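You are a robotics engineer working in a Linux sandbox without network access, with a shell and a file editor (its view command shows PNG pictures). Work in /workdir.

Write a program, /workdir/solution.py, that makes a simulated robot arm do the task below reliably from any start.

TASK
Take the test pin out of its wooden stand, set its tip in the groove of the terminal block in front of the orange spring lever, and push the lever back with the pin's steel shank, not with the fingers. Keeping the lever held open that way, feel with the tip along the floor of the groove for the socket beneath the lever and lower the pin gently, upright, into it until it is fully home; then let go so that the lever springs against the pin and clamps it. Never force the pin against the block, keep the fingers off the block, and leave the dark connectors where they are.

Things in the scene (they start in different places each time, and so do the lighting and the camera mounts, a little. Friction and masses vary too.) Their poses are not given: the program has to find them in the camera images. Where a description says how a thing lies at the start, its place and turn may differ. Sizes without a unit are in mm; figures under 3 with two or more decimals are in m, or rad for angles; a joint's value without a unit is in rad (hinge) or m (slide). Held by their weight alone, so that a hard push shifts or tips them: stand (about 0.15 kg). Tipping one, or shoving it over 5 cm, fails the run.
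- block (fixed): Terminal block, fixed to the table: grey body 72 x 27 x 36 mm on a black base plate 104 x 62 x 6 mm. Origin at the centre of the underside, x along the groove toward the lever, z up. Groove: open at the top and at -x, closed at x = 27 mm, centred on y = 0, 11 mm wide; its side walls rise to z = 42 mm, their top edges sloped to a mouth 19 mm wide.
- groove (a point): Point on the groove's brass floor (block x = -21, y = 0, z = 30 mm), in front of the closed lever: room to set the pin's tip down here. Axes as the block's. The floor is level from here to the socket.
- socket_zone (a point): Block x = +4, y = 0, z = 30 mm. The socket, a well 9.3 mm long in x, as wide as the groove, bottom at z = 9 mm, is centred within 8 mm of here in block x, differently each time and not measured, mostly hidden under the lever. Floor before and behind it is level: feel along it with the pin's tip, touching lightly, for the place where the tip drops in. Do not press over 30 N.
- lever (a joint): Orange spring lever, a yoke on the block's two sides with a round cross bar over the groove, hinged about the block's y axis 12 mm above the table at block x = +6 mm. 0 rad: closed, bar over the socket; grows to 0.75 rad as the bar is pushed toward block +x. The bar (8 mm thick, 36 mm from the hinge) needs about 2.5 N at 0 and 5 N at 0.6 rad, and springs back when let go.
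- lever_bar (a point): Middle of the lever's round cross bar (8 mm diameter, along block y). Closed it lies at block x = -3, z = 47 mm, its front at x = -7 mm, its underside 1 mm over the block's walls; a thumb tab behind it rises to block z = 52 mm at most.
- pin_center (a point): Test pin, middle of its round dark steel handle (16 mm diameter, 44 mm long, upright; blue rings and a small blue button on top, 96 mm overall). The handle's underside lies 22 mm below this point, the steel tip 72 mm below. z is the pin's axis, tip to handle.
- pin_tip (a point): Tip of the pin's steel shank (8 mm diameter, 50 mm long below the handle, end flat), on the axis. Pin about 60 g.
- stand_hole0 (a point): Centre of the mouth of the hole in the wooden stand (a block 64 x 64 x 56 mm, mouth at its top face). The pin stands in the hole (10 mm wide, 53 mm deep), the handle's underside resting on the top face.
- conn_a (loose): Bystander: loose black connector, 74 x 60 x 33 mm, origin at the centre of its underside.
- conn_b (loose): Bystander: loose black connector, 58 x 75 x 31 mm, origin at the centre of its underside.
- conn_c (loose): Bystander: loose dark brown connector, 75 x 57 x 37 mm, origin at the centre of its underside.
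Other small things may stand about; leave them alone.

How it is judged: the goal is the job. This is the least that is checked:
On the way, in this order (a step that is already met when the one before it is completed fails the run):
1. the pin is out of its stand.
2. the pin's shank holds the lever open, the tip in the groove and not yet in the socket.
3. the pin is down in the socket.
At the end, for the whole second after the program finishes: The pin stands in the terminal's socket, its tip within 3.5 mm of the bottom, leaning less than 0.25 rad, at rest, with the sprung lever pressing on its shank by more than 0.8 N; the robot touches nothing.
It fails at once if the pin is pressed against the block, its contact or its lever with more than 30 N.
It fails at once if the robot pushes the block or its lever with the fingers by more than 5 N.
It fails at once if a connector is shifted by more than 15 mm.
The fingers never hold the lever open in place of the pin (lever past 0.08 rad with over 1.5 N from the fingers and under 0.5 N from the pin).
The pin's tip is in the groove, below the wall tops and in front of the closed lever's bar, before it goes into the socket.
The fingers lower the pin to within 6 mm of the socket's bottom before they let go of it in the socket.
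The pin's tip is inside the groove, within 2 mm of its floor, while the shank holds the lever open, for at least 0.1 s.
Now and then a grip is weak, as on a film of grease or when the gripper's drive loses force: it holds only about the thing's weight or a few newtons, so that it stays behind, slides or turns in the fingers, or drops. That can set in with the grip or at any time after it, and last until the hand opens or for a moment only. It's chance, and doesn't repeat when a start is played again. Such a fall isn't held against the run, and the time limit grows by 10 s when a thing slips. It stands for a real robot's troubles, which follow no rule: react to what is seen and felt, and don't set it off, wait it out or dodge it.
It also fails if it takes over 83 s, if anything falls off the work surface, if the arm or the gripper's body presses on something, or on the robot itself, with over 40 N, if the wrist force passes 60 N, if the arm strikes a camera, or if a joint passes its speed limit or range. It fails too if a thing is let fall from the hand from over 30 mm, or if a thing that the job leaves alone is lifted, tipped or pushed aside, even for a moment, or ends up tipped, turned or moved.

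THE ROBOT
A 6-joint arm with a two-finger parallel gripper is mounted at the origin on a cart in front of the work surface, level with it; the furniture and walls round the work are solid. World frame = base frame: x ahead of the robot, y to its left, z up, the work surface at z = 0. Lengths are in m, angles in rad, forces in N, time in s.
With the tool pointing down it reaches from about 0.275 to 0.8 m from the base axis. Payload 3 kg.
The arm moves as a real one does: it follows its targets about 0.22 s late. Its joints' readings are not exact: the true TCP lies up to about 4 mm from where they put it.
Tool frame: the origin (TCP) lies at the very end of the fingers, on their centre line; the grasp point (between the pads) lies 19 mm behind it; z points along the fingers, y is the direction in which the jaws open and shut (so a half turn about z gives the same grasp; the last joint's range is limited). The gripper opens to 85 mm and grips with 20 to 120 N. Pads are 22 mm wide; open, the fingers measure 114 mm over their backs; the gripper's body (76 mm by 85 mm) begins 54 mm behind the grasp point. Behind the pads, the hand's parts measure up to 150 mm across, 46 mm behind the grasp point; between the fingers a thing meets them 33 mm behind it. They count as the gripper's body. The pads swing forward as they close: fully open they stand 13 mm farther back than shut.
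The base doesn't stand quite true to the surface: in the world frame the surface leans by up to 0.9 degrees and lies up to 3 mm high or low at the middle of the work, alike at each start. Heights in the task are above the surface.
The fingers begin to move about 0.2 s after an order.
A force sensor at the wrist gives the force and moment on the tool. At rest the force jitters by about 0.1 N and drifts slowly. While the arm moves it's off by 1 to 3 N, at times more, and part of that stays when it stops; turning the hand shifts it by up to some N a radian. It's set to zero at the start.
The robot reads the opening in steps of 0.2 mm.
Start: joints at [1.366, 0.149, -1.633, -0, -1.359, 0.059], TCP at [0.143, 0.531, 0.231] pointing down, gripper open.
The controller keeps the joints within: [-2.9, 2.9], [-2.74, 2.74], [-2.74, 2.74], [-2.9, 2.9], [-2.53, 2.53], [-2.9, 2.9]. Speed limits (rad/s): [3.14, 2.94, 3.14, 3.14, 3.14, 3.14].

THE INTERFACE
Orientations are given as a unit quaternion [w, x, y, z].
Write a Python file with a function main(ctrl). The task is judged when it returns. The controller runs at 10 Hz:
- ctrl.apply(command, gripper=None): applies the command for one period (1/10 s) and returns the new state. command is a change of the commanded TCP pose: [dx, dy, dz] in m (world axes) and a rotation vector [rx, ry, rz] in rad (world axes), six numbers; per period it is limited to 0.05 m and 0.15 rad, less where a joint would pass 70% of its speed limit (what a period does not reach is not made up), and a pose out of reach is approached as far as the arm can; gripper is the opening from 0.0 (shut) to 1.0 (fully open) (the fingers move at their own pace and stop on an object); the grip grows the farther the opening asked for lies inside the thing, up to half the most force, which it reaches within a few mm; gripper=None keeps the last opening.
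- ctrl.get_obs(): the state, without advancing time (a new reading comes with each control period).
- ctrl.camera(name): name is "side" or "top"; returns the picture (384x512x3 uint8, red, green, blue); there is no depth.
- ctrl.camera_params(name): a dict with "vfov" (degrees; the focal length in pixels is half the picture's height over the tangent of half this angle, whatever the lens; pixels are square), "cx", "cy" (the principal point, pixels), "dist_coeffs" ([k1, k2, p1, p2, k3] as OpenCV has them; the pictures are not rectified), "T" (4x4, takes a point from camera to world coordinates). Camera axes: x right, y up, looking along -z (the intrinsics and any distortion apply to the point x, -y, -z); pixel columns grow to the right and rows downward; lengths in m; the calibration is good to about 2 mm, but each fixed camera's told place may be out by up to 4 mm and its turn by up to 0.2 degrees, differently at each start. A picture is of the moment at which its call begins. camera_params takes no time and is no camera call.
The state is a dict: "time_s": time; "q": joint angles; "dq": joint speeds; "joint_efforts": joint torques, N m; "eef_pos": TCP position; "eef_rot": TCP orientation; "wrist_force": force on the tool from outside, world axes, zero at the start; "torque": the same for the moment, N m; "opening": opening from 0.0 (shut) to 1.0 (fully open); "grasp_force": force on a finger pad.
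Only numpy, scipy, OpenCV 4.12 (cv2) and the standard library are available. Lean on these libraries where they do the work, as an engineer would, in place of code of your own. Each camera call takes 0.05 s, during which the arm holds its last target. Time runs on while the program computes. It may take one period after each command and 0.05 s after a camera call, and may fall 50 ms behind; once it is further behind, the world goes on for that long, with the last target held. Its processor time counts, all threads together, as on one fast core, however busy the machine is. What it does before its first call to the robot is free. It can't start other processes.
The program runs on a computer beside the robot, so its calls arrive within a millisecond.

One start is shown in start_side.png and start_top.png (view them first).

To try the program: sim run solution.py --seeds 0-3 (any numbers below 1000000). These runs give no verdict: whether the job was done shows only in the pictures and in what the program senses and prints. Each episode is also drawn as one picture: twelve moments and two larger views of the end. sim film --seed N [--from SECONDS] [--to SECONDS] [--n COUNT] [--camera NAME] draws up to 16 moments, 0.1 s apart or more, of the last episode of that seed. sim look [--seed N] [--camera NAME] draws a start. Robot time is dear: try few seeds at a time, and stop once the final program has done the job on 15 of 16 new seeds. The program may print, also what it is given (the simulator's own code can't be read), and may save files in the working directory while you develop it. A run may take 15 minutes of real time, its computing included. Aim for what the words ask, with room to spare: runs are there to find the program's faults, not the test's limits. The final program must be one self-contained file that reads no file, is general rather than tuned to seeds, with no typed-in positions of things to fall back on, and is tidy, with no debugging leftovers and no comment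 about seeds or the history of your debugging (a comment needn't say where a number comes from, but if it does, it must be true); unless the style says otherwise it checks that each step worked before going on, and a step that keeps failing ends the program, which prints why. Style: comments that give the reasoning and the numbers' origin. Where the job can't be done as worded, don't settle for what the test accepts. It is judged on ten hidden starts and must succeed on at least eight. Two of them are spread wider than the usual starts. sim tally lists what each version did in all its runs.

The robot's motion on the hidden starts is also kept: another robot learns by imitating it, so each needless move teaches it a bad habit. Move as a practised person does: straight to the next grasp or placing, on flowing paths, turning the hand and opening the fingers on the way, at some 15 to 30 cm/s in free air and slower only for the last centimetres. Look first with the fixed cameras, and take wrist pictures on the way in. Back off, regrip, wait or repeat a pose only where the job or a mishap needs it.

View /workdir/start_side.png

View /workdir/start_top.png

```bash
cd /workdir; ls -la; sim --help; sim run --help; sim look --help; sim film --help; nproc; python3 -c "import cv2,scipy;print(cv2.__version__,scipy.__version__)"
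```

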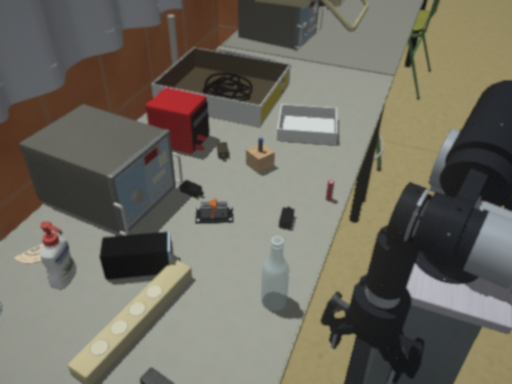

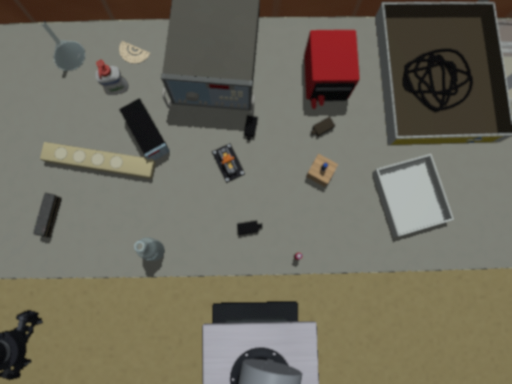

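```text
total 420
drwxr-xr-x  3 agent agent   4096 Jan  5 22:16 .
drwxr-xr-x 23 root  root    4096 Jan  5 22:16 ..
drwxr-xr-x  2 agent agent   4096 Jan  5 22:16 pics
-rw-r--r--  1 agent agent 230191 Jan  1  1970 start_side.png
-rw-r--r--  1 agent agent 180820 Jan  1  1970 start_top.png
usage: sim [-h] {run,look,film,tally} ...

positional arguments:
  {run,look,film,tally}

options:
  -h, --help            show this help message and exit
usage: sim run [-h] [--seeds SEEDS] [--film] program

positional arguments:
  program

options:
  -h, --help     show this help message and exit
  --seeds SEEDS
  --film
usage: sim look [-h] [--seed SEED] [--camera CAMERA]

options:
  -h, --help       show this help message and exit
  --seed SEED
  --camera CAMERA
usage: sim film [-h] [--seed SEED] [--from START] [--to STOP] [--n N]
                [--camera CAMERA]

options:
  -h, --help       show this help message and exit
  --seed SEED
  --from START
  --to STOP
  --n N
  --camera CAMERA
4
4.12.0 1.16.1
```

```bash
cd /workdir; mkdir -p dev/data; cat > dev/cap.py <<'E'
import numpy as np, pickle, time, os
def main(ctrl):
    d={n:[ctrl.camera(n) for _ in range(3)] for n in('top','side')}
    d['p']={n:ctrl.camera_params(n) for n in('top','side')}
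    d['obs']=ctrl.get_obs()
    f='/workdir/dev/data/c_%d.pkl'%time.time_ns()
    pickle.dump(d,open(f,'wb'))
    print(f, d['p'], d['obs'])
E
time sim run dev/cap.py --seeds 0-3; ls pics dev/data; sim look --seed 5; sim tally
```

```text
seed 0: ran (1.6 s)
  peaks (forces smoothed over 0.04 s; joint_speed as a share of its limit): {'wrist_N': 0.02, 'joint_speed': 0.0}
  printed:
    /workdir/dev/data/c_1799187431463755044.pkl {'top': {'vfov': 43.42313459911423, 'cx': 252.2386634242352, 'cy': 188.9121973484376, 'dist_coeffs': array([-0.07496817,  0.        ,  0.        ,  0.        ,  0.        ]), 'T': array([[ 0.00399987,  0.98229266, -0.18731027,  0.29180501],
           [-0.99995401,  0.00556162,  0.00781298,  0.05652095],
           [ 0.00871638,  0.1872704 ,  0.98226973,  1.36798399],
           [ 0.        ,  0.        ,  0.        ,  1.        ]])}, 'side': {'vfov': 43.00370849590669, 'cx': 251.58364063673855, 'cy': 187.48762982841313, 'dist_coeffs': array([0.06011381, 0.        , 0.        , 0.        , 0.        ]), 'T': array([[-0.9346372 ,  0.21602926, -0.28246179,  0.14347642],
           [-0.35543694, -0.59178135,  0.72350495,  0.9791657 ],
           [-0.01085738,  0.77661199,  0.62988565,  0.91602484],
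           [ 0.        ,  0.        ,  0.        ,  1.        ]])}} {'time_s': 0.3, 'q': array([ 1.36591335e+00,  1.49608651e-01, -1.63354712e+00,  6.33158921e-05,
           -1.35950526e+00,  5.89019861e-02]), 'dq': array([ 0.00037601,  0.00180846, -0.00130606,  0.00139858,  0.00028462,
           -0.00167111]), 'joint_efforts': array([ 2.66525294e-02, -2.52346158e+01,  2.69758275e+01, -6.92165959e-01,
            3.69034464e-03, -2.32802911e-02]), 'eef_pos': array([0.14331815, 0.53073958, 0.23074792]), 'eef_rot': array([ 3.25751811e-04,  7.93961254e-01,  6.07968125e-01, -4.24497609e-04]), 'wrist_force': array([-0.05667288,  0.00273448, -0.03095249]), 'torque': array([-0.00378158,  0.00021395,  0.00635425]), 'grasp_force': 0.0, 'opening': 0.9997189695550351}
seed 1: ran (1.6 s)
  peaks (forces smoothed over 0.04 s; joint_speed as a share of its limit): {'wrist_N': 0.02, 'joint_speed': 0.0}
  printed:
    /workdir/dev/data/c_1799187431235265114.pkl {'top': {'vfov': 43.42313459911423, 'cx': 252.2386634242352, 'cy': 188.9121973484376, 'dist_coeffs': array([-0.07496817,  0.        ,  0.        ,  0.        ,  0.        ]), 'T': array([[-0.01915299,  0.98644415, -0.16297575,  0.29405782],
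           [-0.99975508, -0.01708795,  0.01406337,  0.04505768],
           [ 0.01108781,  0.16320519,  0.98652984,  1.36516154],
           [ 0.        ,  0.        ,  0.        ,  1.        ]])}, 'side': {'vfov': 43.00370849590669, 'cx': 251.58364063673855, 'cy': 187.48762982841313, 'dist_coeffs': array([0.06011381, 0.        , 0.        , 0.        , 0.        ]), 'T': array([[-0.94090654,  0.21389552, -0.26257113,  0.1609786 ],
           [-0.33862265, -0.60663557,  0.71925516,  0.98450733],
           [-0.00543953,  0.76566442,  0.64321724,  0.93897298],
           [ 0.        ,  0.        ,  0.        ,  1.        ]])}} {'time_s': 0.3, 'q': array([ 1.36588980e+00,  1.49586452e-01, -1.63351618e+00,  1.17079760e-04,
           -1.35948583e+00,  5.89128597e-02]), 'dq': array([ 7.64393374e-04, -3.22449493e-04, -1.30200474e-03, -4.16316881e-04,
           -9.81616829e-05, -9.99679696e-04]), 'joint_efforts': array([ 3.41612056e-02, -2.52050512e+01,  2.69543931e+01, -6.45434738e-01,
            2.29253055e-02, -2.65749643e-02]), 'eef_pos': array([0.1433183 , 0.53075912, 0.23077268]), 'eef_rot': array([ 2.82144727e-04,  7.93975166e-01,  6.07949985e-01, -4.14221643e-04]), 'wrist_force': array([-0.07779662, -0.06992   ,  0.00773364]), 'torque': array([-0.00354258, -0.00777769, -0.0101947 ]), 'grasp_force': 0.0, 'opening': 0.9997189695550351}
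seed 2: ran (1.6 s)
  peaks (forces smoothed over 0.04 s; joint_speed as a share of its limit): {'wrist_N': 0.02, 'joint_speed': 0.0}
  printed:
    /workdir/dev/data/c_1799187431145614323.pkl {'top': {'vfov': 43.42313459911423, 'cx': 252.2386634242352, 'cy': 188.9121973484376, 'dist_coeffs': array([-0.07496817,  0.        ,  0.        ,  0.        ,  0.        ]), 'T': array([[-0.02868363,  0.98293974, -0.18167751,  0.27854822],
           [-0.99958753, -0.02846422,  0.00381547,  0.03865456],
           [-0.00142093,  0.18171201,  0.98335076,  1.39181974],
           [ 0.        ,  0.        ,  0.        ,  1.        ]])}, 'side': {'vfov': 43.00370849590669, 'cx': 251.58364063673855, 'cy': 187.48762982841313, 'dist_coeffs': array([0.06011381, 0.        , 0.        , 0.        , 0.        ]), 'T': array([[-0.93308931,  0.21816471, -0.28591695,  0.16550993],
           [-0.35917827, -0.60576667,  0.70995613,  0.97819011],
           [-0.01831159,  0.76514763,  0.64359443,  0.93375013],
           [ 0.        ,  0.        ,  0.        ,  1.        ]])}} {'time_s': 0.3, 'q': array([ 1.36589302e+00,  1.49624805e-01, -1.63355194e+00,  6.39710431e-05,
           -1.35951757e+00,  5.89126709e-02]), 'dq': array([-0.00025541, -0.00017148, -0.0023845 , -0.00095689,  0.00122409,
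           -0.00248996]), 'joint_efforts': array([ 3.87555038e-02, -2.52441314e+01,  2.69783634e+01, -6.50597740e-01,
            5.44414030e-03, -3.91925761e-02]), 'eef_pos': array([0.14332735, 0.53073003, 0.23073665]), 'eef_rot': array([ 3.36388903e-04,  7.93970717e-01,  6.07955752e-01, -4.37306956e-04]), 'wrist_force': array([ 0.05343319, -0.0839677 ,  0.00621484]), 'torque': array([-0.00835768,  0.00758313, -0.00055761]), 'grasp_force': 0.0, 'opening': 0.9997189695550351}
seed 3: ran (1.6 s)
  peaks (forces smoothed over 0.04 s; joint_speed as a share of its limit): {'wrist_N': 0.02, 'joint_speed': 0.0}
  printed:
    /workdir/dev/data/c_1799187431109541100.pkl {'top': {'vfov': 43.42313459911423, 'cx': 252.2386634242352, 'cy': 188.9121973484376, 'dist_coeffs': array([-0.07496817,  0.        ,  0.        ,  0.        ,  0.        ]), 'T': array([[-1.24071186e-02,  9.85355779e-01, -1.70058968e-01,
             2.94036177e-01],
           [-9.99923015e-01, -1.21978040e-02,  2.27560364e-03,
             3.80751333e-02],
           [ 1.67933235e-04,  1.70074110e-01,  9.85431260e-01,
             1.38717848e+00],
           [ 0.00000000e+00,  0.00000000e+00,  0.00000000e+00,
             1.00000000e+00]])}, 'side': {'vfov': 43.00370849590669, 'cx': 251.58364063673855, 'cy': 187.48762982841313, 'dist_coeffs': array([0.06011381, 0.        , 0.        , 0.        , 0.        ]), 'T': array([[-0.91565091,  0.27611122, -0.29214039,  0.14312017],
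           [-0.40129198, -0.58555147,  0.70433956,  0.97481771],
           [ 0.02341282,  0.76216275,  0.64696196,  0.93009443],
           [ 0.        ,  0.        ,  0.        ,  1.        ]])}} {'time_s': 0.3, 'q': array([ 1.36591013e+00,  1.49590623e-01, -1.63354643e+00,  8.57073218e-05,
           -1.35951176e+00,  5.89296507e-02]), 'dq': array([-0.001196  , -0.00046765, -0.00045407, -0.00102579,  0.00082056,
           -0.00128635]), 'joint_efforts': array([ 8.28258237e-02, -2.52257710e+01,  2.69858212e+01, -6.33945562e-01,
            2.39693525e-02, -4.50288958e-02]), 'eef_pos': array([0.14331281, 0.53073949, 0.23075705]), 'eef_rot': array([ 3.13480295e-04,  7.93972074e-01,  6.07953999e-01, -4.27025187e-04]), 'wrist_force': array([-0.02352394,  0.02523682, -0.03465268]), 'torque': array([ 0.00305752,  0.01142758, -0.00293322]), 'grasp_force': 0.0, 'opening': 0.9997189695550351}
4 run
dev/data:
c_1799187431109541100.pkl
c_1799187431145614323.pkl
c_1799187431235265114.pkl
c_1799187431463755044.pkl

pics:
picture: /workdir/pics/look_1.png
version 1, dev/cap.py: 4 runs, on seeds 0-3; peak wrist force 0 N, highest fall 0 mm, largest shift of a thing to be left alone 0 mm
The program as it stands hasn't run.

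real	0m12.252s
user	0m0.053s
sys	0m0.009s
```

View /workdir/pics/look_1.png

```bash
cd /workdir; ls -la . pics dev dev/data; python3 -c "
import cv2;print(cv2.imread('pics/look_1.png').shape)"
```

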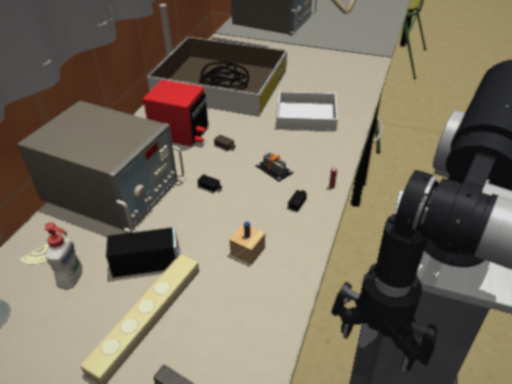

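```text
.:
total 424
drwxr-xr-x  4 agent agent   4096 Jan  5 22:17 .
drwxr-xr-x 23 root  root    4096 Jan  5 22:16 ..
drwxr-xr-x  3 agent agent   4096 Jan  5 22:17 dev
drwxr-xr-x  2 agent agent   4096 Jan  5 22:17 pics
-rw-r--r--  1 agent agent 230191 Jan  1  1970 start_side.png
-rw-r--r--  1 agent agent 180820 Jan  1  1970 start_top.png

dev:
total 16
drwxr-xr-x 3 agent agent 4096 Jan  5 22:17 .
drwxr-xr-x 4 agent agent 4096 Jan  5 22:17 ..
-rw-r--r-- 1 agent agent  322 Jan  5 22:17 cap.py
drwxr-xr-x 2 agent agent 4096 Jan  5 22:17 data

dev/data:
total 13848
drwxr-xr-x 2 agent agent    4096 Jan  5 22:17 .
drwxr-xr-x 3 agent agent    4096 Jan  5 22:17 ..
-rw-r--r-- 1 agent agent 3540586 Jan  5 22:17 c_1799187431109541100.pkl
-rw-r--r-- 1 agent agent 3540586 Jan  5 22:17 c_1799187431145614323.pkl
-rw-r--r-- 1 agent agent 3540586 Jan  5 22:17 c_1799187431235265114.pkl
-rw-r--r-- 1 agent agent 3540586 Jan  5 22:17 c_1799187431463755044.pkl

pics:
total 244
drwxr-xr-x 2 agent agent   4096 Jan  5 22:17 .
drwxr-xr-x 4 agent agent   4096 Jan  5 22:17 ..
-rw-r--r-- 1 agent agent 238930 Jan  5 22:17 look_1.png
(384, 512, 3)
```

```bash
cd /workdir; sed -i 's/print(f, d.*/print(f)/' dev/cap.py; sim run dev/cap.py --seeds 0-23 > dev/cap.log; python3 - <<'E'
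import re,os,glob
t=open('dev/cap.log').read()
for s,f in re.findall(r'seed (\d+):.*?(/workdir\S+pkl)',t,re.S): os.rename(f,'dev/data/s%03d.pkl'%int(s))
for f in glob.glob('dev/data/c_*'): os.remove(f)
import pickle,cv2,numpy as np
for n in('top','side'):
    ims=[]
    for s in range(24):
        d=pickle.load(open('dev/data/s%03d.pkl'%s,'rb'))
        im=d[n][0][...,::-1]
        ims.append(im[80:300,120:400] if n=='top' else im[100:320,110:390])
    cv2.imwrite('dev/%s.png'%n,np.vstack([np.hstack(ims[i:i+6]) for i in range(0,24,6)]))
    print(np.std(d[n][0].astype(float)-d[n][2]),np.std(d[n][0].astype(float)-d[n][1]))
E
```

View /workdir/dev/top.png

View /workdir/dev/side.png

```text
0.6998643717855767 0.7011905717965895
0.9812058147084233 0.9808201533386155
```

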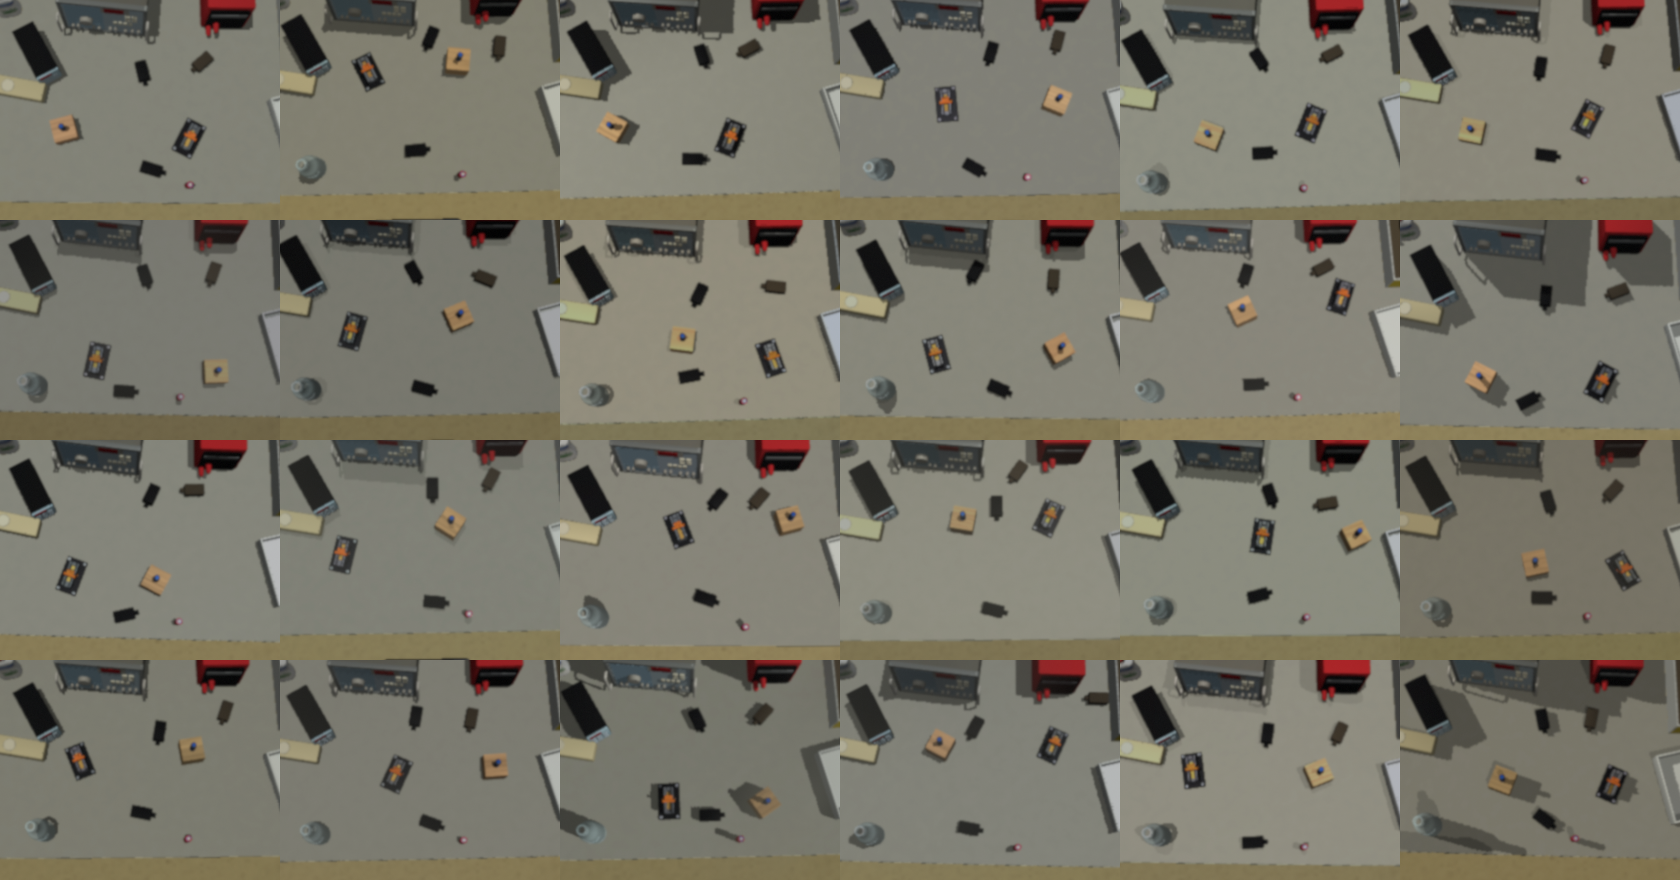

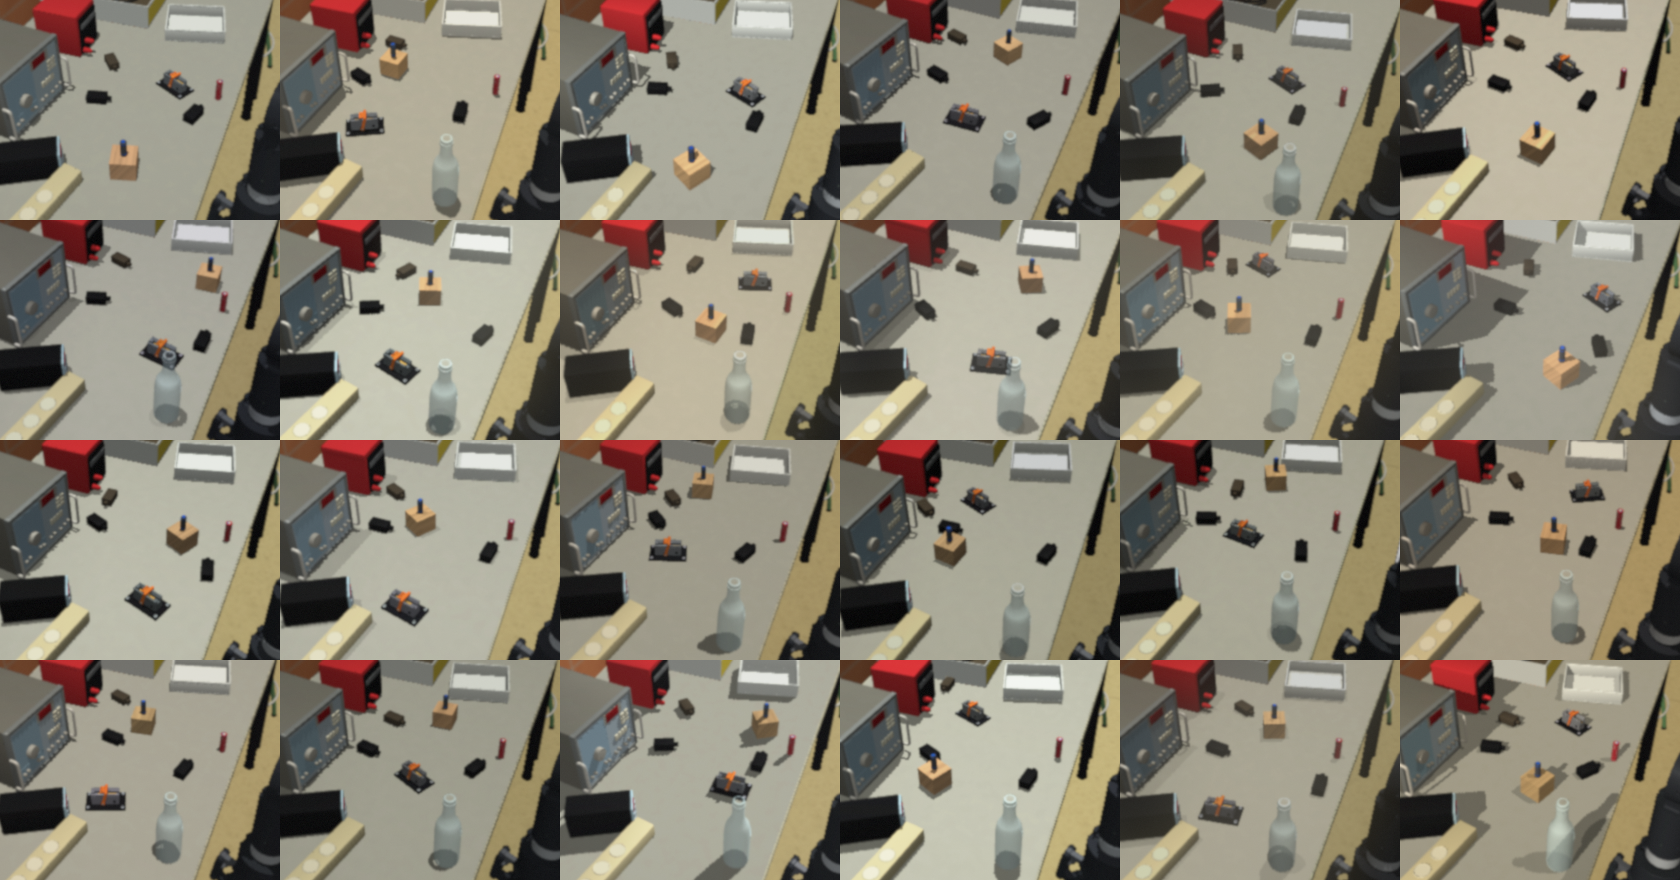

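```bash
cd /workdir; cat > dev/zoom.py <<'E'
import pickle,cv2,numpy as np
P={0:((190,137),(64,128),(175,83),(124,158)),3:((106,104),(217,100),(124,117),(168,48)),8:((211,138),(123,119),(195,60),(151,102)),9:((96,134),(219,128),(151,140),(191,55)),20:((108,140),(206,141),(171,125),(205,60)),23:((212,123),(102,119),(174,60),(137,120))}
rows=[]
for s,p in P.items():
    d=pickle.load(open('dev/data/s%03d.pkl'%s,'rb'));r=[]
    for (x,y),n in zip(p,['top','top','side','side']):
        x+=120 if n=='top' else 110;y+=80 if n=='top' else 100
        im=np.mean(d[n],0).astype('u1')[...,::-1]
        r.append(cv2.resize(im[y-26:y+26,x-26:x+26],None,fx=6,fy=6,interpolation=cv2.INTER_CUBIC))
    rows.append(np.vstack(r))
cv2.imwrite('dev/z.png',np.hstack(rows))
E
python3 dev/zoom.py; echo 'def main(c): c.apply([0]*6)' > dev/n.py; sim run dev/n.py --seeds 3 --film; ls pics
```

View /workdir/dev/z.png

```text
seed 3: ran (1.4 s)
  peaks (forces smoothed over 0.04 s; joint_speed as a share of its limit): {'wrist_N': 0.02, 'joint_speed': 0.0}
seed 3 drawn, picture: /workdir/pics/film_29_3.png
1 run
film_29_3.png
look_1.png
```

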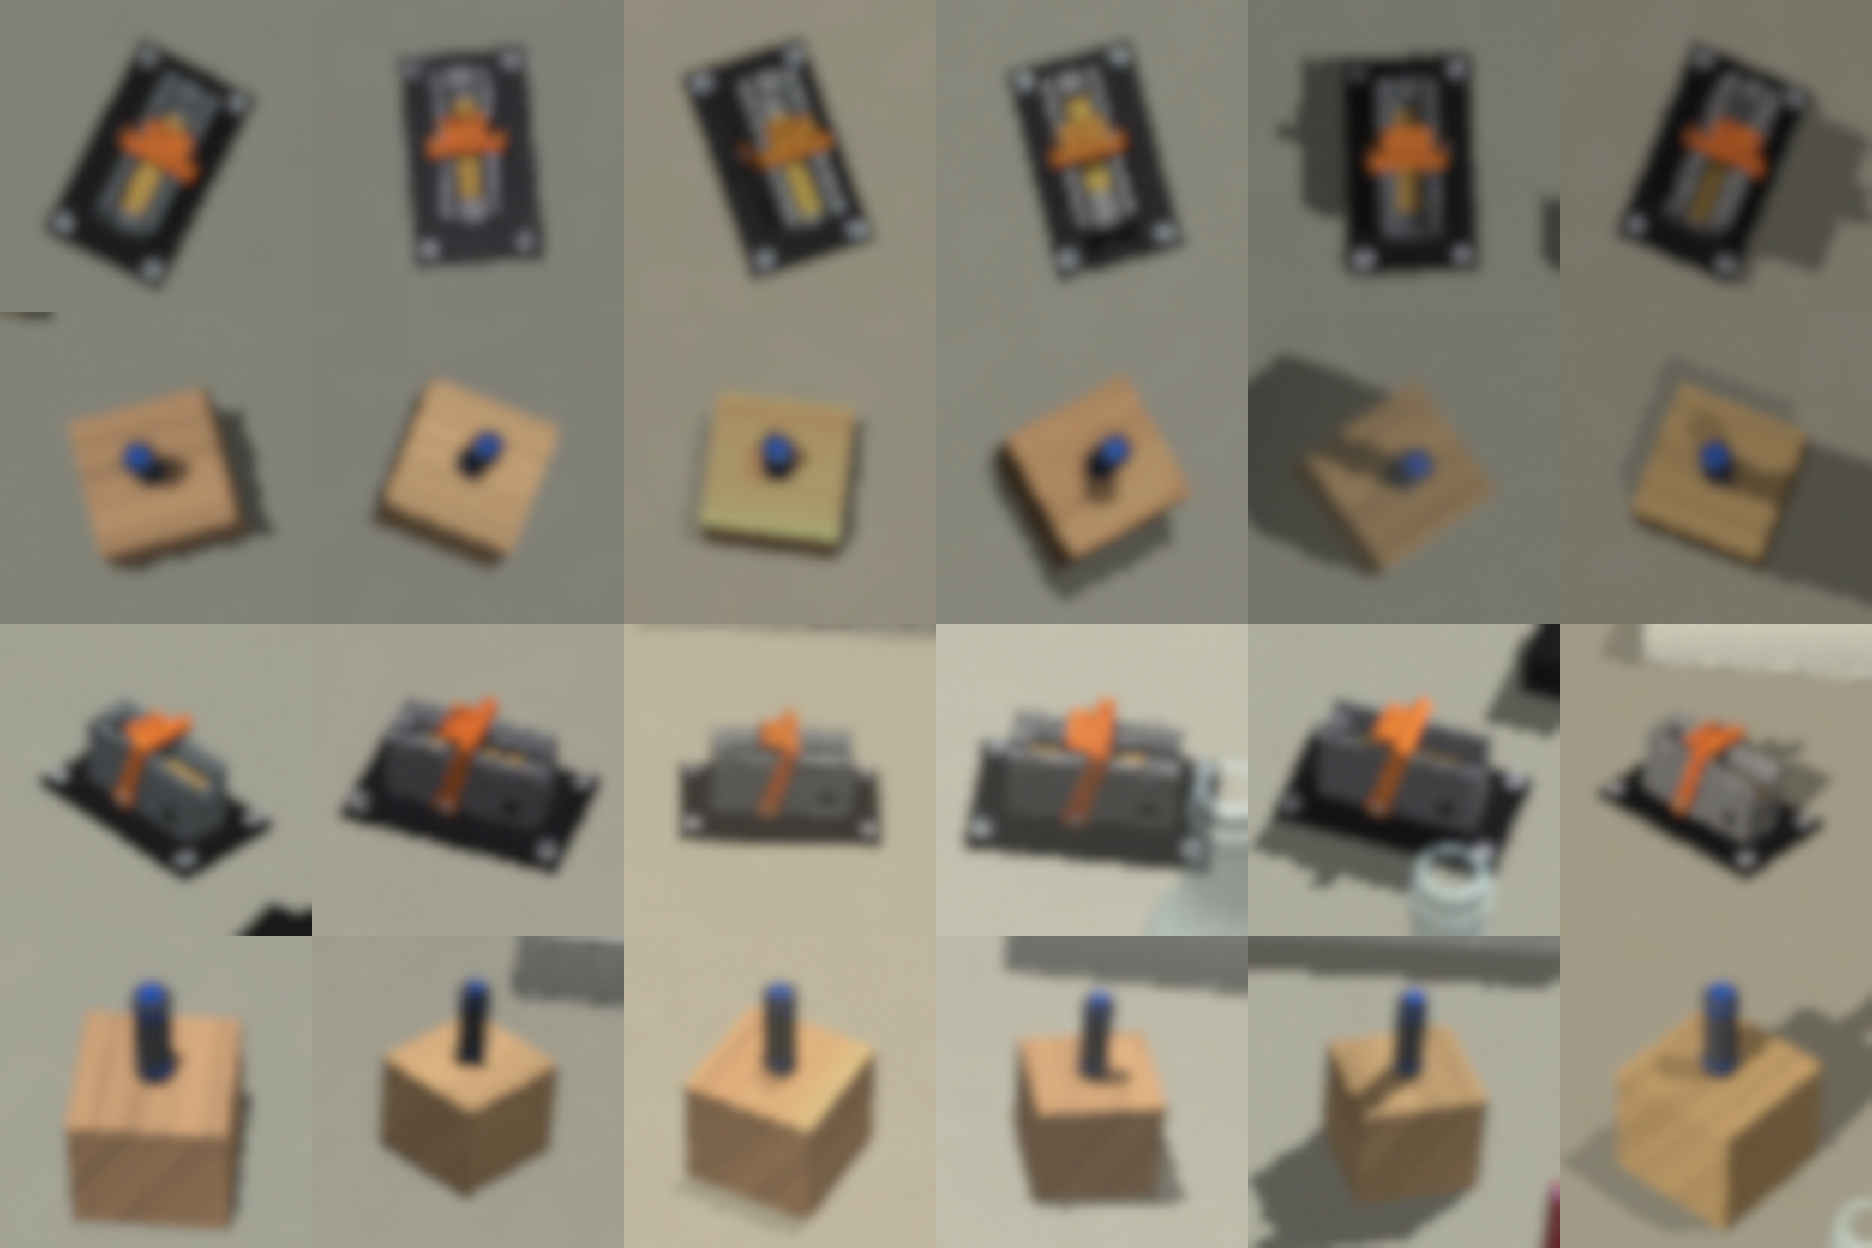

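View /workdir/pics/film_29_3.png

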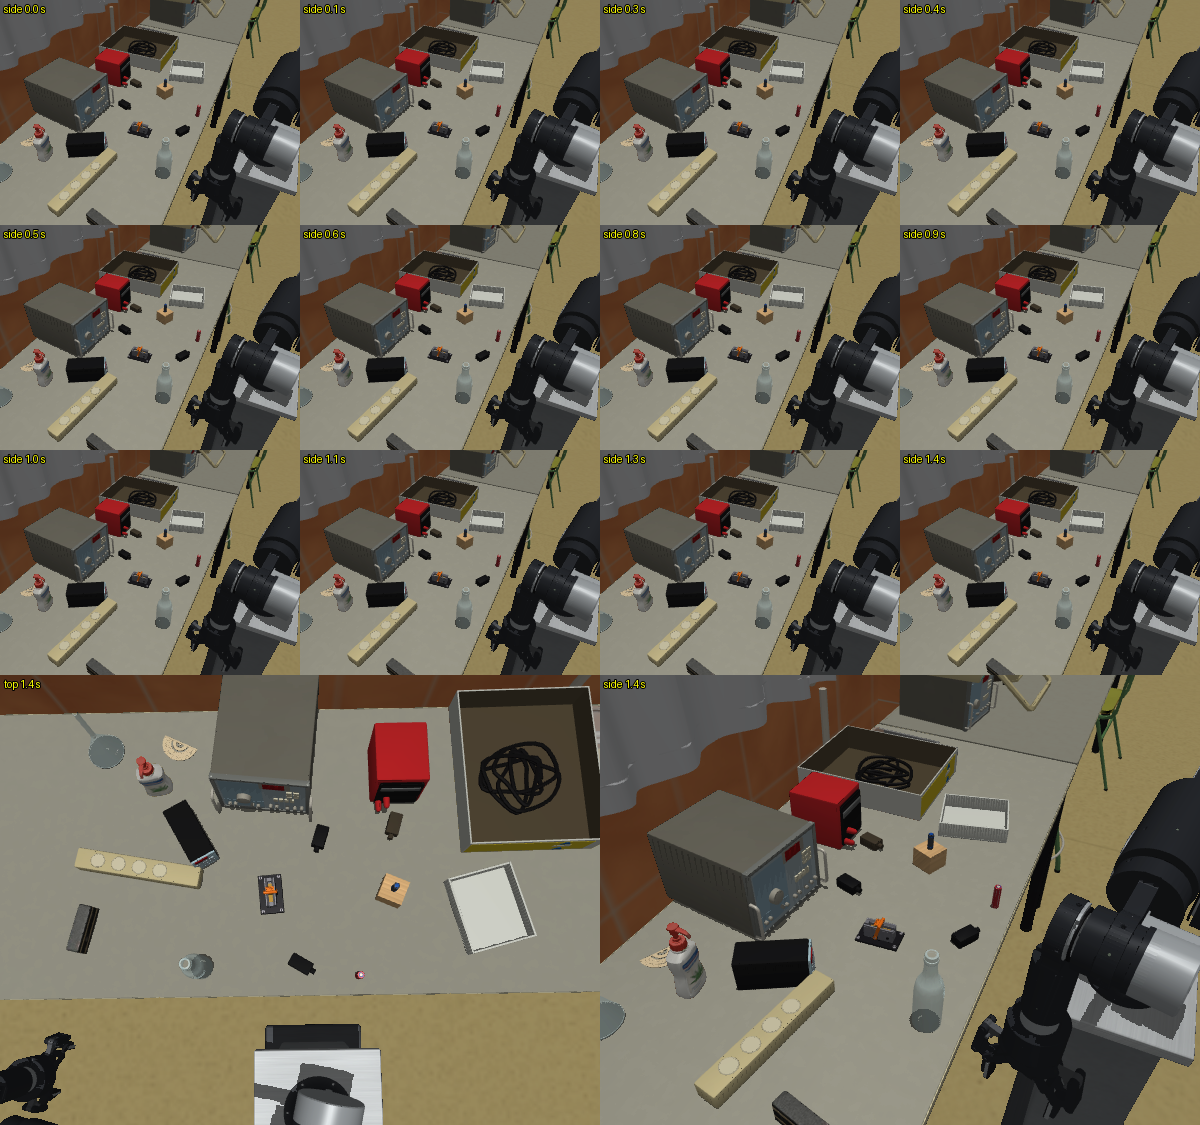

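```bash
cd /workdir; cat > dev/vis.py <<'E'
import cv2
import numpy as np
from scipy.spatial.transform import Rotation
cv2.setNumThreads(1)
MM=1e-3
UP=np.array([0,0,1.])
class Camera:
    def __init__(self, p):
        f = 192/np.tan(np.radians(p['vfov'])/2)
        self.K=np.array([[f,0,p['cx']],[0,f,p['cy']],[0,0,1]])
        self.dist=np.asarray(p['dist_coeffs'],float)
        T=np.asarray(p['T']);self.pos=T[:3,3].copy();self.R=T[:3,:3]*[1,-1,-1]
    def project(self,pts):
        q=(np.reshape(pts,(-1,3))-self.pos)@self.R
        return cv2.projectPoints(q,np.zeros(3),np.zeros(3),self.K,self.dist)[0][:,0]
    def ray(self,px):
        x,y=cv2.undistortPoints(np.array([[px]],float),self.K,self.dist)[0,0]
        d=self.R@[x,y,1];return d/np.linalg.norm(d)
    def at_height(self,px,z):
        d=self.ray(px);return self.pos+d*(z-self.pos[2])/d[2]
def triangulate(cams,pts):
    A=0;b=0
    for c,p in zip(cams,pts):
        d=(p-c.pos)/np.linalg.norm(p-c.pos);P=np.eye(3)-np.outer(d,d);A=A+P;b=b+P@p
    return np.linalg.solve(A,b)
def prism(outline,sweep,colour):
    a=np.array(outline,float)*MM;b=a+np.array(sweep)*MM;mid=(a.mean(0)+b.mean(0))/2
    out=[]
    for f in [a,b]+[np.array([a[i-1],a[i],b[i],b[i-1]]) for i in range(len(a))]:
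        n=np.cross(f[1]-f[0],f[2]-f[1]);n*=np.sign(n@(f[0]-mid))
        out.append((f,n,colour))
    return out
def box(x0,x1,y0,y1,z0,z1,c): return prism([(x0,y0,z0),(x1,y0,z0),(x1,y1,z0),(x0,y1,z0)],(0,0,z1-z0),c)
def rod(a,b,r,c):
    a,b=np.array(a,float),np.array(b,float)
    u,v=np.linalg.svd([b-a])[2][1:]
    t=np.arange(12)*np.pi/6;ring=r*(np.outer(np.cos(t),u)+np.outer(np.sin(t),v))
    return [(np.vstack([a+ring,b+ring])*MM,None,c)]
BLACK,GREY,STEEL,BRASS,ORANGE,WOOD,BLUE,DARK=(30,30,32),(85,85,88),(160,160,165),(170,135,60),(200,100,40),(175,135,90),(45,75,160),(50,50,55)
G=dict(sx=44,sy=23,sr=4,sh=8,ay=14.5,aw=4,ax=4,by=20,tx=11,ty=11,tz=51,b0=-28,wz=36,blur=.95)
def block_model(eye,G=G):
    s=1 if eye[1]>0 else -1
    g=type('g',(),G)
    def arm(s): return prism([(6-g.ax,s*g.ay,9),(6+g.ax,s*g.ay,10),(-3+g.ax,s*g.ay,48),(-3-g.ax,s*g.ay,46)],(0,s*g.aw,0),ORANGE)
    def wall(s): return prism([(-36,s*y,z) for y,z in[(5.5,6),(13.5,6),(13.5,42),(9.5,42),(5.5,g.wz)]],(72,0,0),GREY)
    f=box(-52,52,-31,31,0,6,BLACK)
    for x in(-g.sx,g.sx):
        for y in(-g.sy,g.sy): f+=rod((x,y,6),(x,y,g.sh),g.sr,STEEL)
    f+=arm(-s)+wall(-s)+box(-36,g.b0,-5.5,5.5,6,30,GREY)+box(g.b0,27,-5.5,5.5,29,30,BRASS)[1:2]+box(27,36,-9.5,9.5,30,42,GREY)+wall(s)+arm(s)
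    f+=box(-3,g.tx,-g.ty,g.ty,47,g.tz,ORANGE)+rod((-3,-g.by,47),(-3,g.by,47),4,ORANGE)
    return f
def handle(z):
    return rod((0,0,z),(0,0,z+3),8,BLUE)+rod((0,0,z+3),(0,0,z+41),8,DARK)+rod((0,0,z+41),(0,0,z+44),8,BLUE)+rod((0,0,z+44),(0,0,z+46),5,BLUE)
def stand_model(eye): return box(-32,32,-32,32,0,56,WOOD)+handle(56)
SS=4
def fit(cam,img,model,pos,yaw,iters=8,blur=.95,dbg=None):
    Rz=lambda a:Rotation.from_rotvec(a*UP).as_matrix()
    eye=(cam.pos-pos)@Rz(yaw)
    faces=[f for f in model(eye) if f[1] is None or f[1]@(eye-f[0][0])>0]
    V=np.vstack([f[0] for f in faces]);cuts=np.cumsum([len(f[0]) for f in faces])[:-1]
    proj=lambda p:cam.project(V@Rz(p[2]).T+[p[0],p[1],pos[2]])
    p=np.array([pos[0],pos[1],yaw]);uv=proj(p)
    lo=np.maximum(uv.min(0).astype(int)-6,0);hi=np.minimum(uv.max(0).astype(int)+8,[512,384]);w,h=hi-lo
    I=img[lo[1]:hi[1],lo[0]:hi[0]].reshape(-1,3).astype('f4')
    n=len(faces)+1
    cell=((np.arange(h*SS)//SS)[:,None]*w+np.arange(w*SS)//SS)*n
    def cover(p):
        lab=np.zeros((h*SS,w*SS),'u1')
        q=np.round(((proj(p)-lo+.5)*SS-.5)*16).astype('i4')
        for i,poly in enumerate(np.split(q,cuts)): cv2.fillConvexPoly(lab,cv2.convexHull(poly),i+1,8,4)
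        return lab
    def smooth(a): return cv2.GaussianBlur(a,(7,7),blur).reshape(w*h,-1)
    def paint(p,col): return smooth(cv2.resize(col.take(cover(p),0),(w,h),interpolation=cv2.INTER_AREA))
    prior=np.array([np.median(I,0)]+[f[2] for f in faces],'f4')
    W=np.ones(w*h,'f4');steps=np.diag([.8*MM,.8*MM,.025])
    for it in range(iters):
        A=smooth(np.bincount((cell+cover(p)).ravel(),minlength=w*h*n).reshape(h,w,n).astype('f4')/SS**2)
        for _ in range(2):
            B=A.T*W
            col=np.linalg.solve(B@A+.1*np.eye(n),B@I+.1*prior).astype('f4')
            r=I-A@col;e=(r**2).mean(1)/10**2;W=1/(1+e)
        if it==iters-1:break
        J=np.stack([(paint(p+s,col)-paint(p-s,col)).ravel()/2 for s in steps],1)
        J=J.reshape(w*h,-1);J=(J-A@np.linalg.solve(B@A+.1*np.eye(n),B@J)).reshape(-1,3)
        JW=J.T*np.repeat(W,3)
        d=np.clip(np.linalg.solve(JW@J,JW@r.ravel()),-3,3);p=p+d@steps
        if abs(d).max()<.08:break
    if dbg is not None: dbg.append(np.vstack([cv2.resize(np.clip(x,0,255).reshape(h,w,3).astype('u1'),(200,200),interpolation=cv2.INTER_CUBIC) for x in(I,A@col,128+2*r)]))
    return np.array([p[0],p[1],pos[2]]),p[2],np.log1p(e).sum()
def blobs(score,thr,amin=1):
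    n,lab,st,_=cv2.connectedComponentsWithStats((score>thr).astype('u1'))
    out=[]
    for i in range(1,n):
        x,y,w,h,a=st[i]
        if a<amin or a>400:continue
        m=cv2.moments(((score[y:y+h,x:x+w]-thr)*(lab[y:y+h,x:x+w]==i)).astype('f8'))
        out.append((np.array([x+m['m10']/m['m00'],y+m['m01']/m['m00']]),m['m00']))
    return out
def orange(im):
    r,g,b=np.moveaxis(im,2,0);return np.minimum(np.minimum((r-g)/.3,(g-b)/.12),(r-b)/.55)/(r+10)
def blue(im):
    r,g,b=np.moveaxis(im,2,0);return (b-np.maximum(r,g))/(b+20)/.2
def match(cams,ims,fn,z):
    best=None
    B=[blobs(fn(im),1) for im in ims]
    for a,sa in B[0]:
        for b,sb in B[1]:
            p=[cams[0].at_height(a,z),cams[1].at_height(b,z)]
            if np.linalg.norm(p[0]-p[1])<.03 and .2<np.hypot(*p[0][:2])<.85 and (best is None or sa*sb>best[0]): best=(sa*sb,p,sa,sb,len(B[0]),len(B[1]))
    return best
def plate_yaw(cam,im,p):
    g=np.mgrid[-48:49:8,-27:28:9].reshape(2,-1).T*MM;g=np.c_[g,np.full(len(g),.006)]
    ys=np.radians(np.arange(-90,90,5));gray=im.mean(2);v=[]
    for y in ys:
        uv=cam.project(Rotation.from_rotvec(y*UP).apply(g)+p).astype('f4')
        v.append(cv2.remap(gray,uv[None],None,cv2.INTER_LINEAR).mean())
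    return ys[np.argmin(v)]
E
cat > dev/t1.py <<'E'
import os;os.environ['OPENBLAS_NUM_THREADS']='1'
from vis import *
import pickle,time
np.set_printoptions(precision=1,suppress=True,linewidth=200)
D=[];res={}
for s in range(24):
    d=pickle.load(open('data/s%03d.pkl'%s,'rb'));t=time.process_time()
    cams=[Camera(d['p'][n]) for n in('top','side')];ims=[d[n][0].astype('f4') for n in('top','side')]
    o=match(cams,ims,orange,.047);b=match(cams,ims,blue,.1)
    if not(o and b): print(s,o,b);continue
    y=plate_yaw(cams[0],ims[0],o[1][0]*[1,1,0])
    F=[[fit(c,i,block_model,p*[1,1,0],y+k,dbg=D if k==0 else None) for c,i,p in zip(cams,ims,o[1])] for k in(0,np.pi)]
    ys=min(np.radians(np.arange(0,90,15)),key=lambda y:fit(cams[0],ims[0],stand_model,b[1][0]*[1,1,0],y,1)[2])
    S=[fit(c,i,stand_model,p*[1,1,0],ys,dbg=D) for c,i,p in zip(cams,ims,b[1])]
    f=F[0];res[s]=(f,S)
    print(s,np.array(o[2:]+b[2:]),'B',triangulate(cams,[x[0] for x in f])*1e3,(f[0][0]-f[1][0])[:2]*1e3,np.degrees([y,f[0][1],f[1][1]]),np.array([x[2] for k in F for x in k]).astype(int),'S',triangulate(cams,[x[0] for x in S])*1e3,(S[0][0]-S[1][0])[:2]*1e3,np.degrees([S[0][1],S[1][1]]),(S[0][0]-b[1][0])[:2]*1e3,(S[1][0]-b[1][1])[:2]*1e3,'%.2f'%(time.process_time()-t))
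pickle.dump(res,open('res.pkl','wb'))
cv2.imwrite('z.png',np.vstack([np.hstack(D[a*4:a*4+4]+D[b*4:b*4+4]) for a,b in((0,3),(20,23))])[...,::-1])
E
cd dev; python3 t1.py
```

View /workdir/dev/z.png

```text
0 [ 16.3   9.7 127.  403.    8.9  10.3   1.    2. ] B [ 467.8 -116.   -10. ] [  6.6 -10. ] [-30.  -27.6 -28.1] [243 569 377 679] S [485.8 235.4 -10.1] [ 7.3 -8.5] [15.8 16.2] [ 0.5 -1.7] [ 0. -2.] 2.85
1 [14.5 13.8  5.   6.   6.3  9.1  1.   1. ] B [629.4 152.5   5.5] [-1.6  5.3] [25.  25.8 25.9] [325 651 401 813] S [ 648.1 -102.4    9.4] [-3. 10.] [-6.3 -4.5] [-0.4  1.4] [-2.2  3.7] 0.27
2 [ 18.3  11.2  37.  492.    7.4  12.3   1.    2. ] B [450.5 -73.8  -9.7] [ -1.5 -10.3] [-25.  -23.6 -23.5] [469 785 582 933] S [483.8 262.2  -8.8] [ 0.9 -8.2] [59.8 58.7] [ 0.8 -0.8] [-0.5 -1. ] 1.18
3 [ 11.9  13.  176.  218.    6.7   2.1   1.    1. ] B [549.6 111.1  -1.4] [-0.3 -1.4] [5.  4.4 4.3] [216 356 311 470] S [ 548.2 -203.5    5.9] [-1.6  6.5] [66.8 67.1] [ 0.9 -1.2] [ 0.7 -1.3] 2.24
4 [  7.4   3.1  20.  321.    8.1   4.    1.    1. ] B [ 515.5 -141.6   -2.6] [-4.7 -3.4] [-25.  -24.1 -24. ] [273 195 380 265] S [482.3 145.9  -1.7] [-4.5 -2.4] [67.3 67.8] [ 0.  -0.8] [ 0.  -0.4] 0.59
5 [6.5 9.2 6.  4.  9.6 9.5 1.  1. ] B [ 514.  -129.8   -0.3] [-1.9 -0.5] [-30.  -28.8 -28.8] [311 342 432 443] S [477.9 202.7  -1.2] [-1.1 -1.3] [77.7 78.4] [ 0.8 -0. ] [0.3 0.5] 0.24
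6 [ 0.  13.7 85.  60.   5.3  4.2  1.   1. ] B [435.1 125.5  -5.4] [ 0.5 -5.4] [-10.  -10.1 -10.9] [ 262 1127  313 1284] S [ 406.6 -210.6   -0.6] [ 0.3 -0.7] [2.6 4. ] [-0.7 -0.3] [ 0.4 -2. ] 0.55
7 [  9.8  15.8  30.  220.   11.2   2.5   1.    1. ] B [524.7 179.8  -3.6] [ 1.1 -3.3] [-15.  -15.5 -15.6] [174 515 270 690] S [ 557.2 -117.6    1.8] [-0.9  1.9] [22.1 22.2] [ 0.3 -0.4] [0.3 0.1] 0.56
8 [  3.3   2.1   4.  189.    7.3   1.    1.    1. ] B [ 453.1 -197.1   12.9] [-2.7 14.3] [15.  16.5 17.3] [263 247 349 327] S [508.1  52.2   7.9] [-1.5  8. ] [81.  81.9] [ 0.7 -0.8] [-0.2  0.2] 0.30
9 [  4.4   6.3   7.  167.    8.2   1.1   1.    1. ] B [467.8 153.4 -12.2] [  6.7 -10.9] [15.  15.8 16.1] [ 290 1102  362 1265] S [ 482.8 -198.1   -9.7] [  2.9 -10.2] [28.6 28.1] [-0.9 -0.8] [-0.9 -0.3] 0.34
10 [ 12.4   1.8  36.  157.    5.3   0.9   1.    1. ] B [ 629.4 -254.3   -3.2] [ 0.3 -3.8] [-20.  -20.  -20.7] [514 304 626 371] S [585.3  41.4  -4.6] [ 0.4 -4.9] [24.2 21.1] [0.3 1.4] [-0.6  1.6] 0.55
11 [ 19.3   3.7 267.  114.   12.    7.4   1.    2. ] B [ 413.9 -158.     3.3] [-14.2   1.9] [-25.  -26.7 -26.4] [783 333 889 422] S [414.6 175.3   0.2] [-13.4  -1.9] [-14.8 -25.2] [-1.2 -1.2] [-1.2  0.2] 1.88
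12 [ 10.8  17.4  80.  342.    7.8   5.7   1.    1. ] B [458.1 201.1  -2.4] [ 0.1 -2.3] [-20.  -18.6 -18.5] [235 540 301 663] S [448.3 -40.1   2.1] [-1.7  2. ] [63.1 64.6] [1.3 0.1] [ 0.5 -0.1] 1.63
13 [  8.2  19.   14.  196.    5.    4.7   1.    1. ] B [509.6 238.8  -2.2] [ 5.  -1.4] [-15.  -13.7 -13.7] [249 572 322 734] S [588.1 -68.1   0.8] [3.8 1.3] [55.6 55.8] [ 0.2 -0.6] [0.3 0. ] 0.45
14 [13.  10.4  8.   5.   8.1  2.6  1.   1. ] B [613.5  79.2   2.7] [-3.4  2.5] [20.  20.8 19.9] [250 412 372 542] S [ 634.2 -234.3    4.7] [-4.5  5.3] [15.1 14.9] [0.8 0.4] [ 1.  -1.2] 0.29
15 [ 0.7  7.5 33.  11.   3.1 25.1  1.   2. ] B [ 629.1 -179.7   -1.1] [ 4.2 -1. ] [-25.  -26.  -26.7] [229 315 287 424] S [616.9  67.2  -0.6] [ 2.8 -0.4] [79.3 81. ] [0.  0.4] [-0.8  2.4] 0.33
16 [10.3 10.4 19.   8.  10.   4.1  1.   2. ] B [571.9   7.4  -0.8] [-4.2 -1.2] [-10.   -8.8  -9. ] [345 710 438 785] S [ 565.6 -259.1    2.6] [-5.2  2.6] [24.5 23.6] [-0.6 -0.4] [ 0.6 -2.6] 0.29
17 [ 8.2  8.2 15.   5.   4.   4.4  1.   1. ] B [ 456.7 -217.     9.3] [-3.8  9.7] [30.  28.4 28.7] [178 231 241 301] S [475.9  31.2   9.7] [-4.3  9.3] [11.2 12.1] [-1.  -0.1] [-0.4 -1.2] 0.24
18 [14.2 15.9 23.  14.   7.5  3.9  1.   1. ] B [566.3 201.   -3.2] [ 2.4 -2.8] [20.  21.8 21.3] [352 529 446 692] S [ 587.5 -123.3    2.7] [0.3 2.9] [ 9.  10.6] [ 1.9 -1.2] [ 1.3 -2.1] 0.31
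19 [ 7.7 12.6 85.   8.   8.5  2.3  1.   1. ] B [533.3  79.4   1.4] [-3.1  1. ] [-25.  -25.  -25.7] [146 332 232 451] S [ 544.7 -201.     5.9] [-4.   6.4] [2.9 4.2] [0.6 0.4] [ 1.  -0.9] 0.34
20 [ 17.6  13.1  19.  147.    3.5   3.4   1.    1. ] B [447.1  83.8  -0.2] [-6.1 -1.1] [0.  1.9 1.7] [ 761 2010  888 2212] S [ 434.8 -183.9    0.9] [-5.3  0.2] [ 5.9 -5.9] [0.5 1.9] [-0.8  4.8] 0.44
21 [ 10.1   6.3  51.  399.    4.4  16.9   1.    1. ] B [ 635.4 -213.6   -1.2] [11.  -0.6] [-25.  -23.6 -24. ] [254 281 318 395] S [619.8 117.7   0. ] [9.4 1.3] [62.7 62.7] [-0.4  0.8] [-1.4  3.4] 1.32
22 [  2.    5.    6.  322.    8.6   1.9   1.    1. ] B [551.  209.   -4.1] [ 2.3 -3.6] [10.   8.6  8.7] [296 444 424 566] S [ 541.4 -153.7   -0.5] [-0.5 -0.6] [23.2 23.1] [ 0.6 -0.6] [0.1 0.6] 0.36
23 [16.   8.3  5.   3.  10.2  6.5  1.   2. ] B [ 496.4 -223.8   -2.9] [-0.1 -3.2] [-25.  -22.4 -21.8] [1016  398 1155  519] S [492.5  93.4  -4.2] [ 1.3 -4.1] [70.7 70.9] [ 0.4 -1.3] [-0.1 -1.6] 0.30
```

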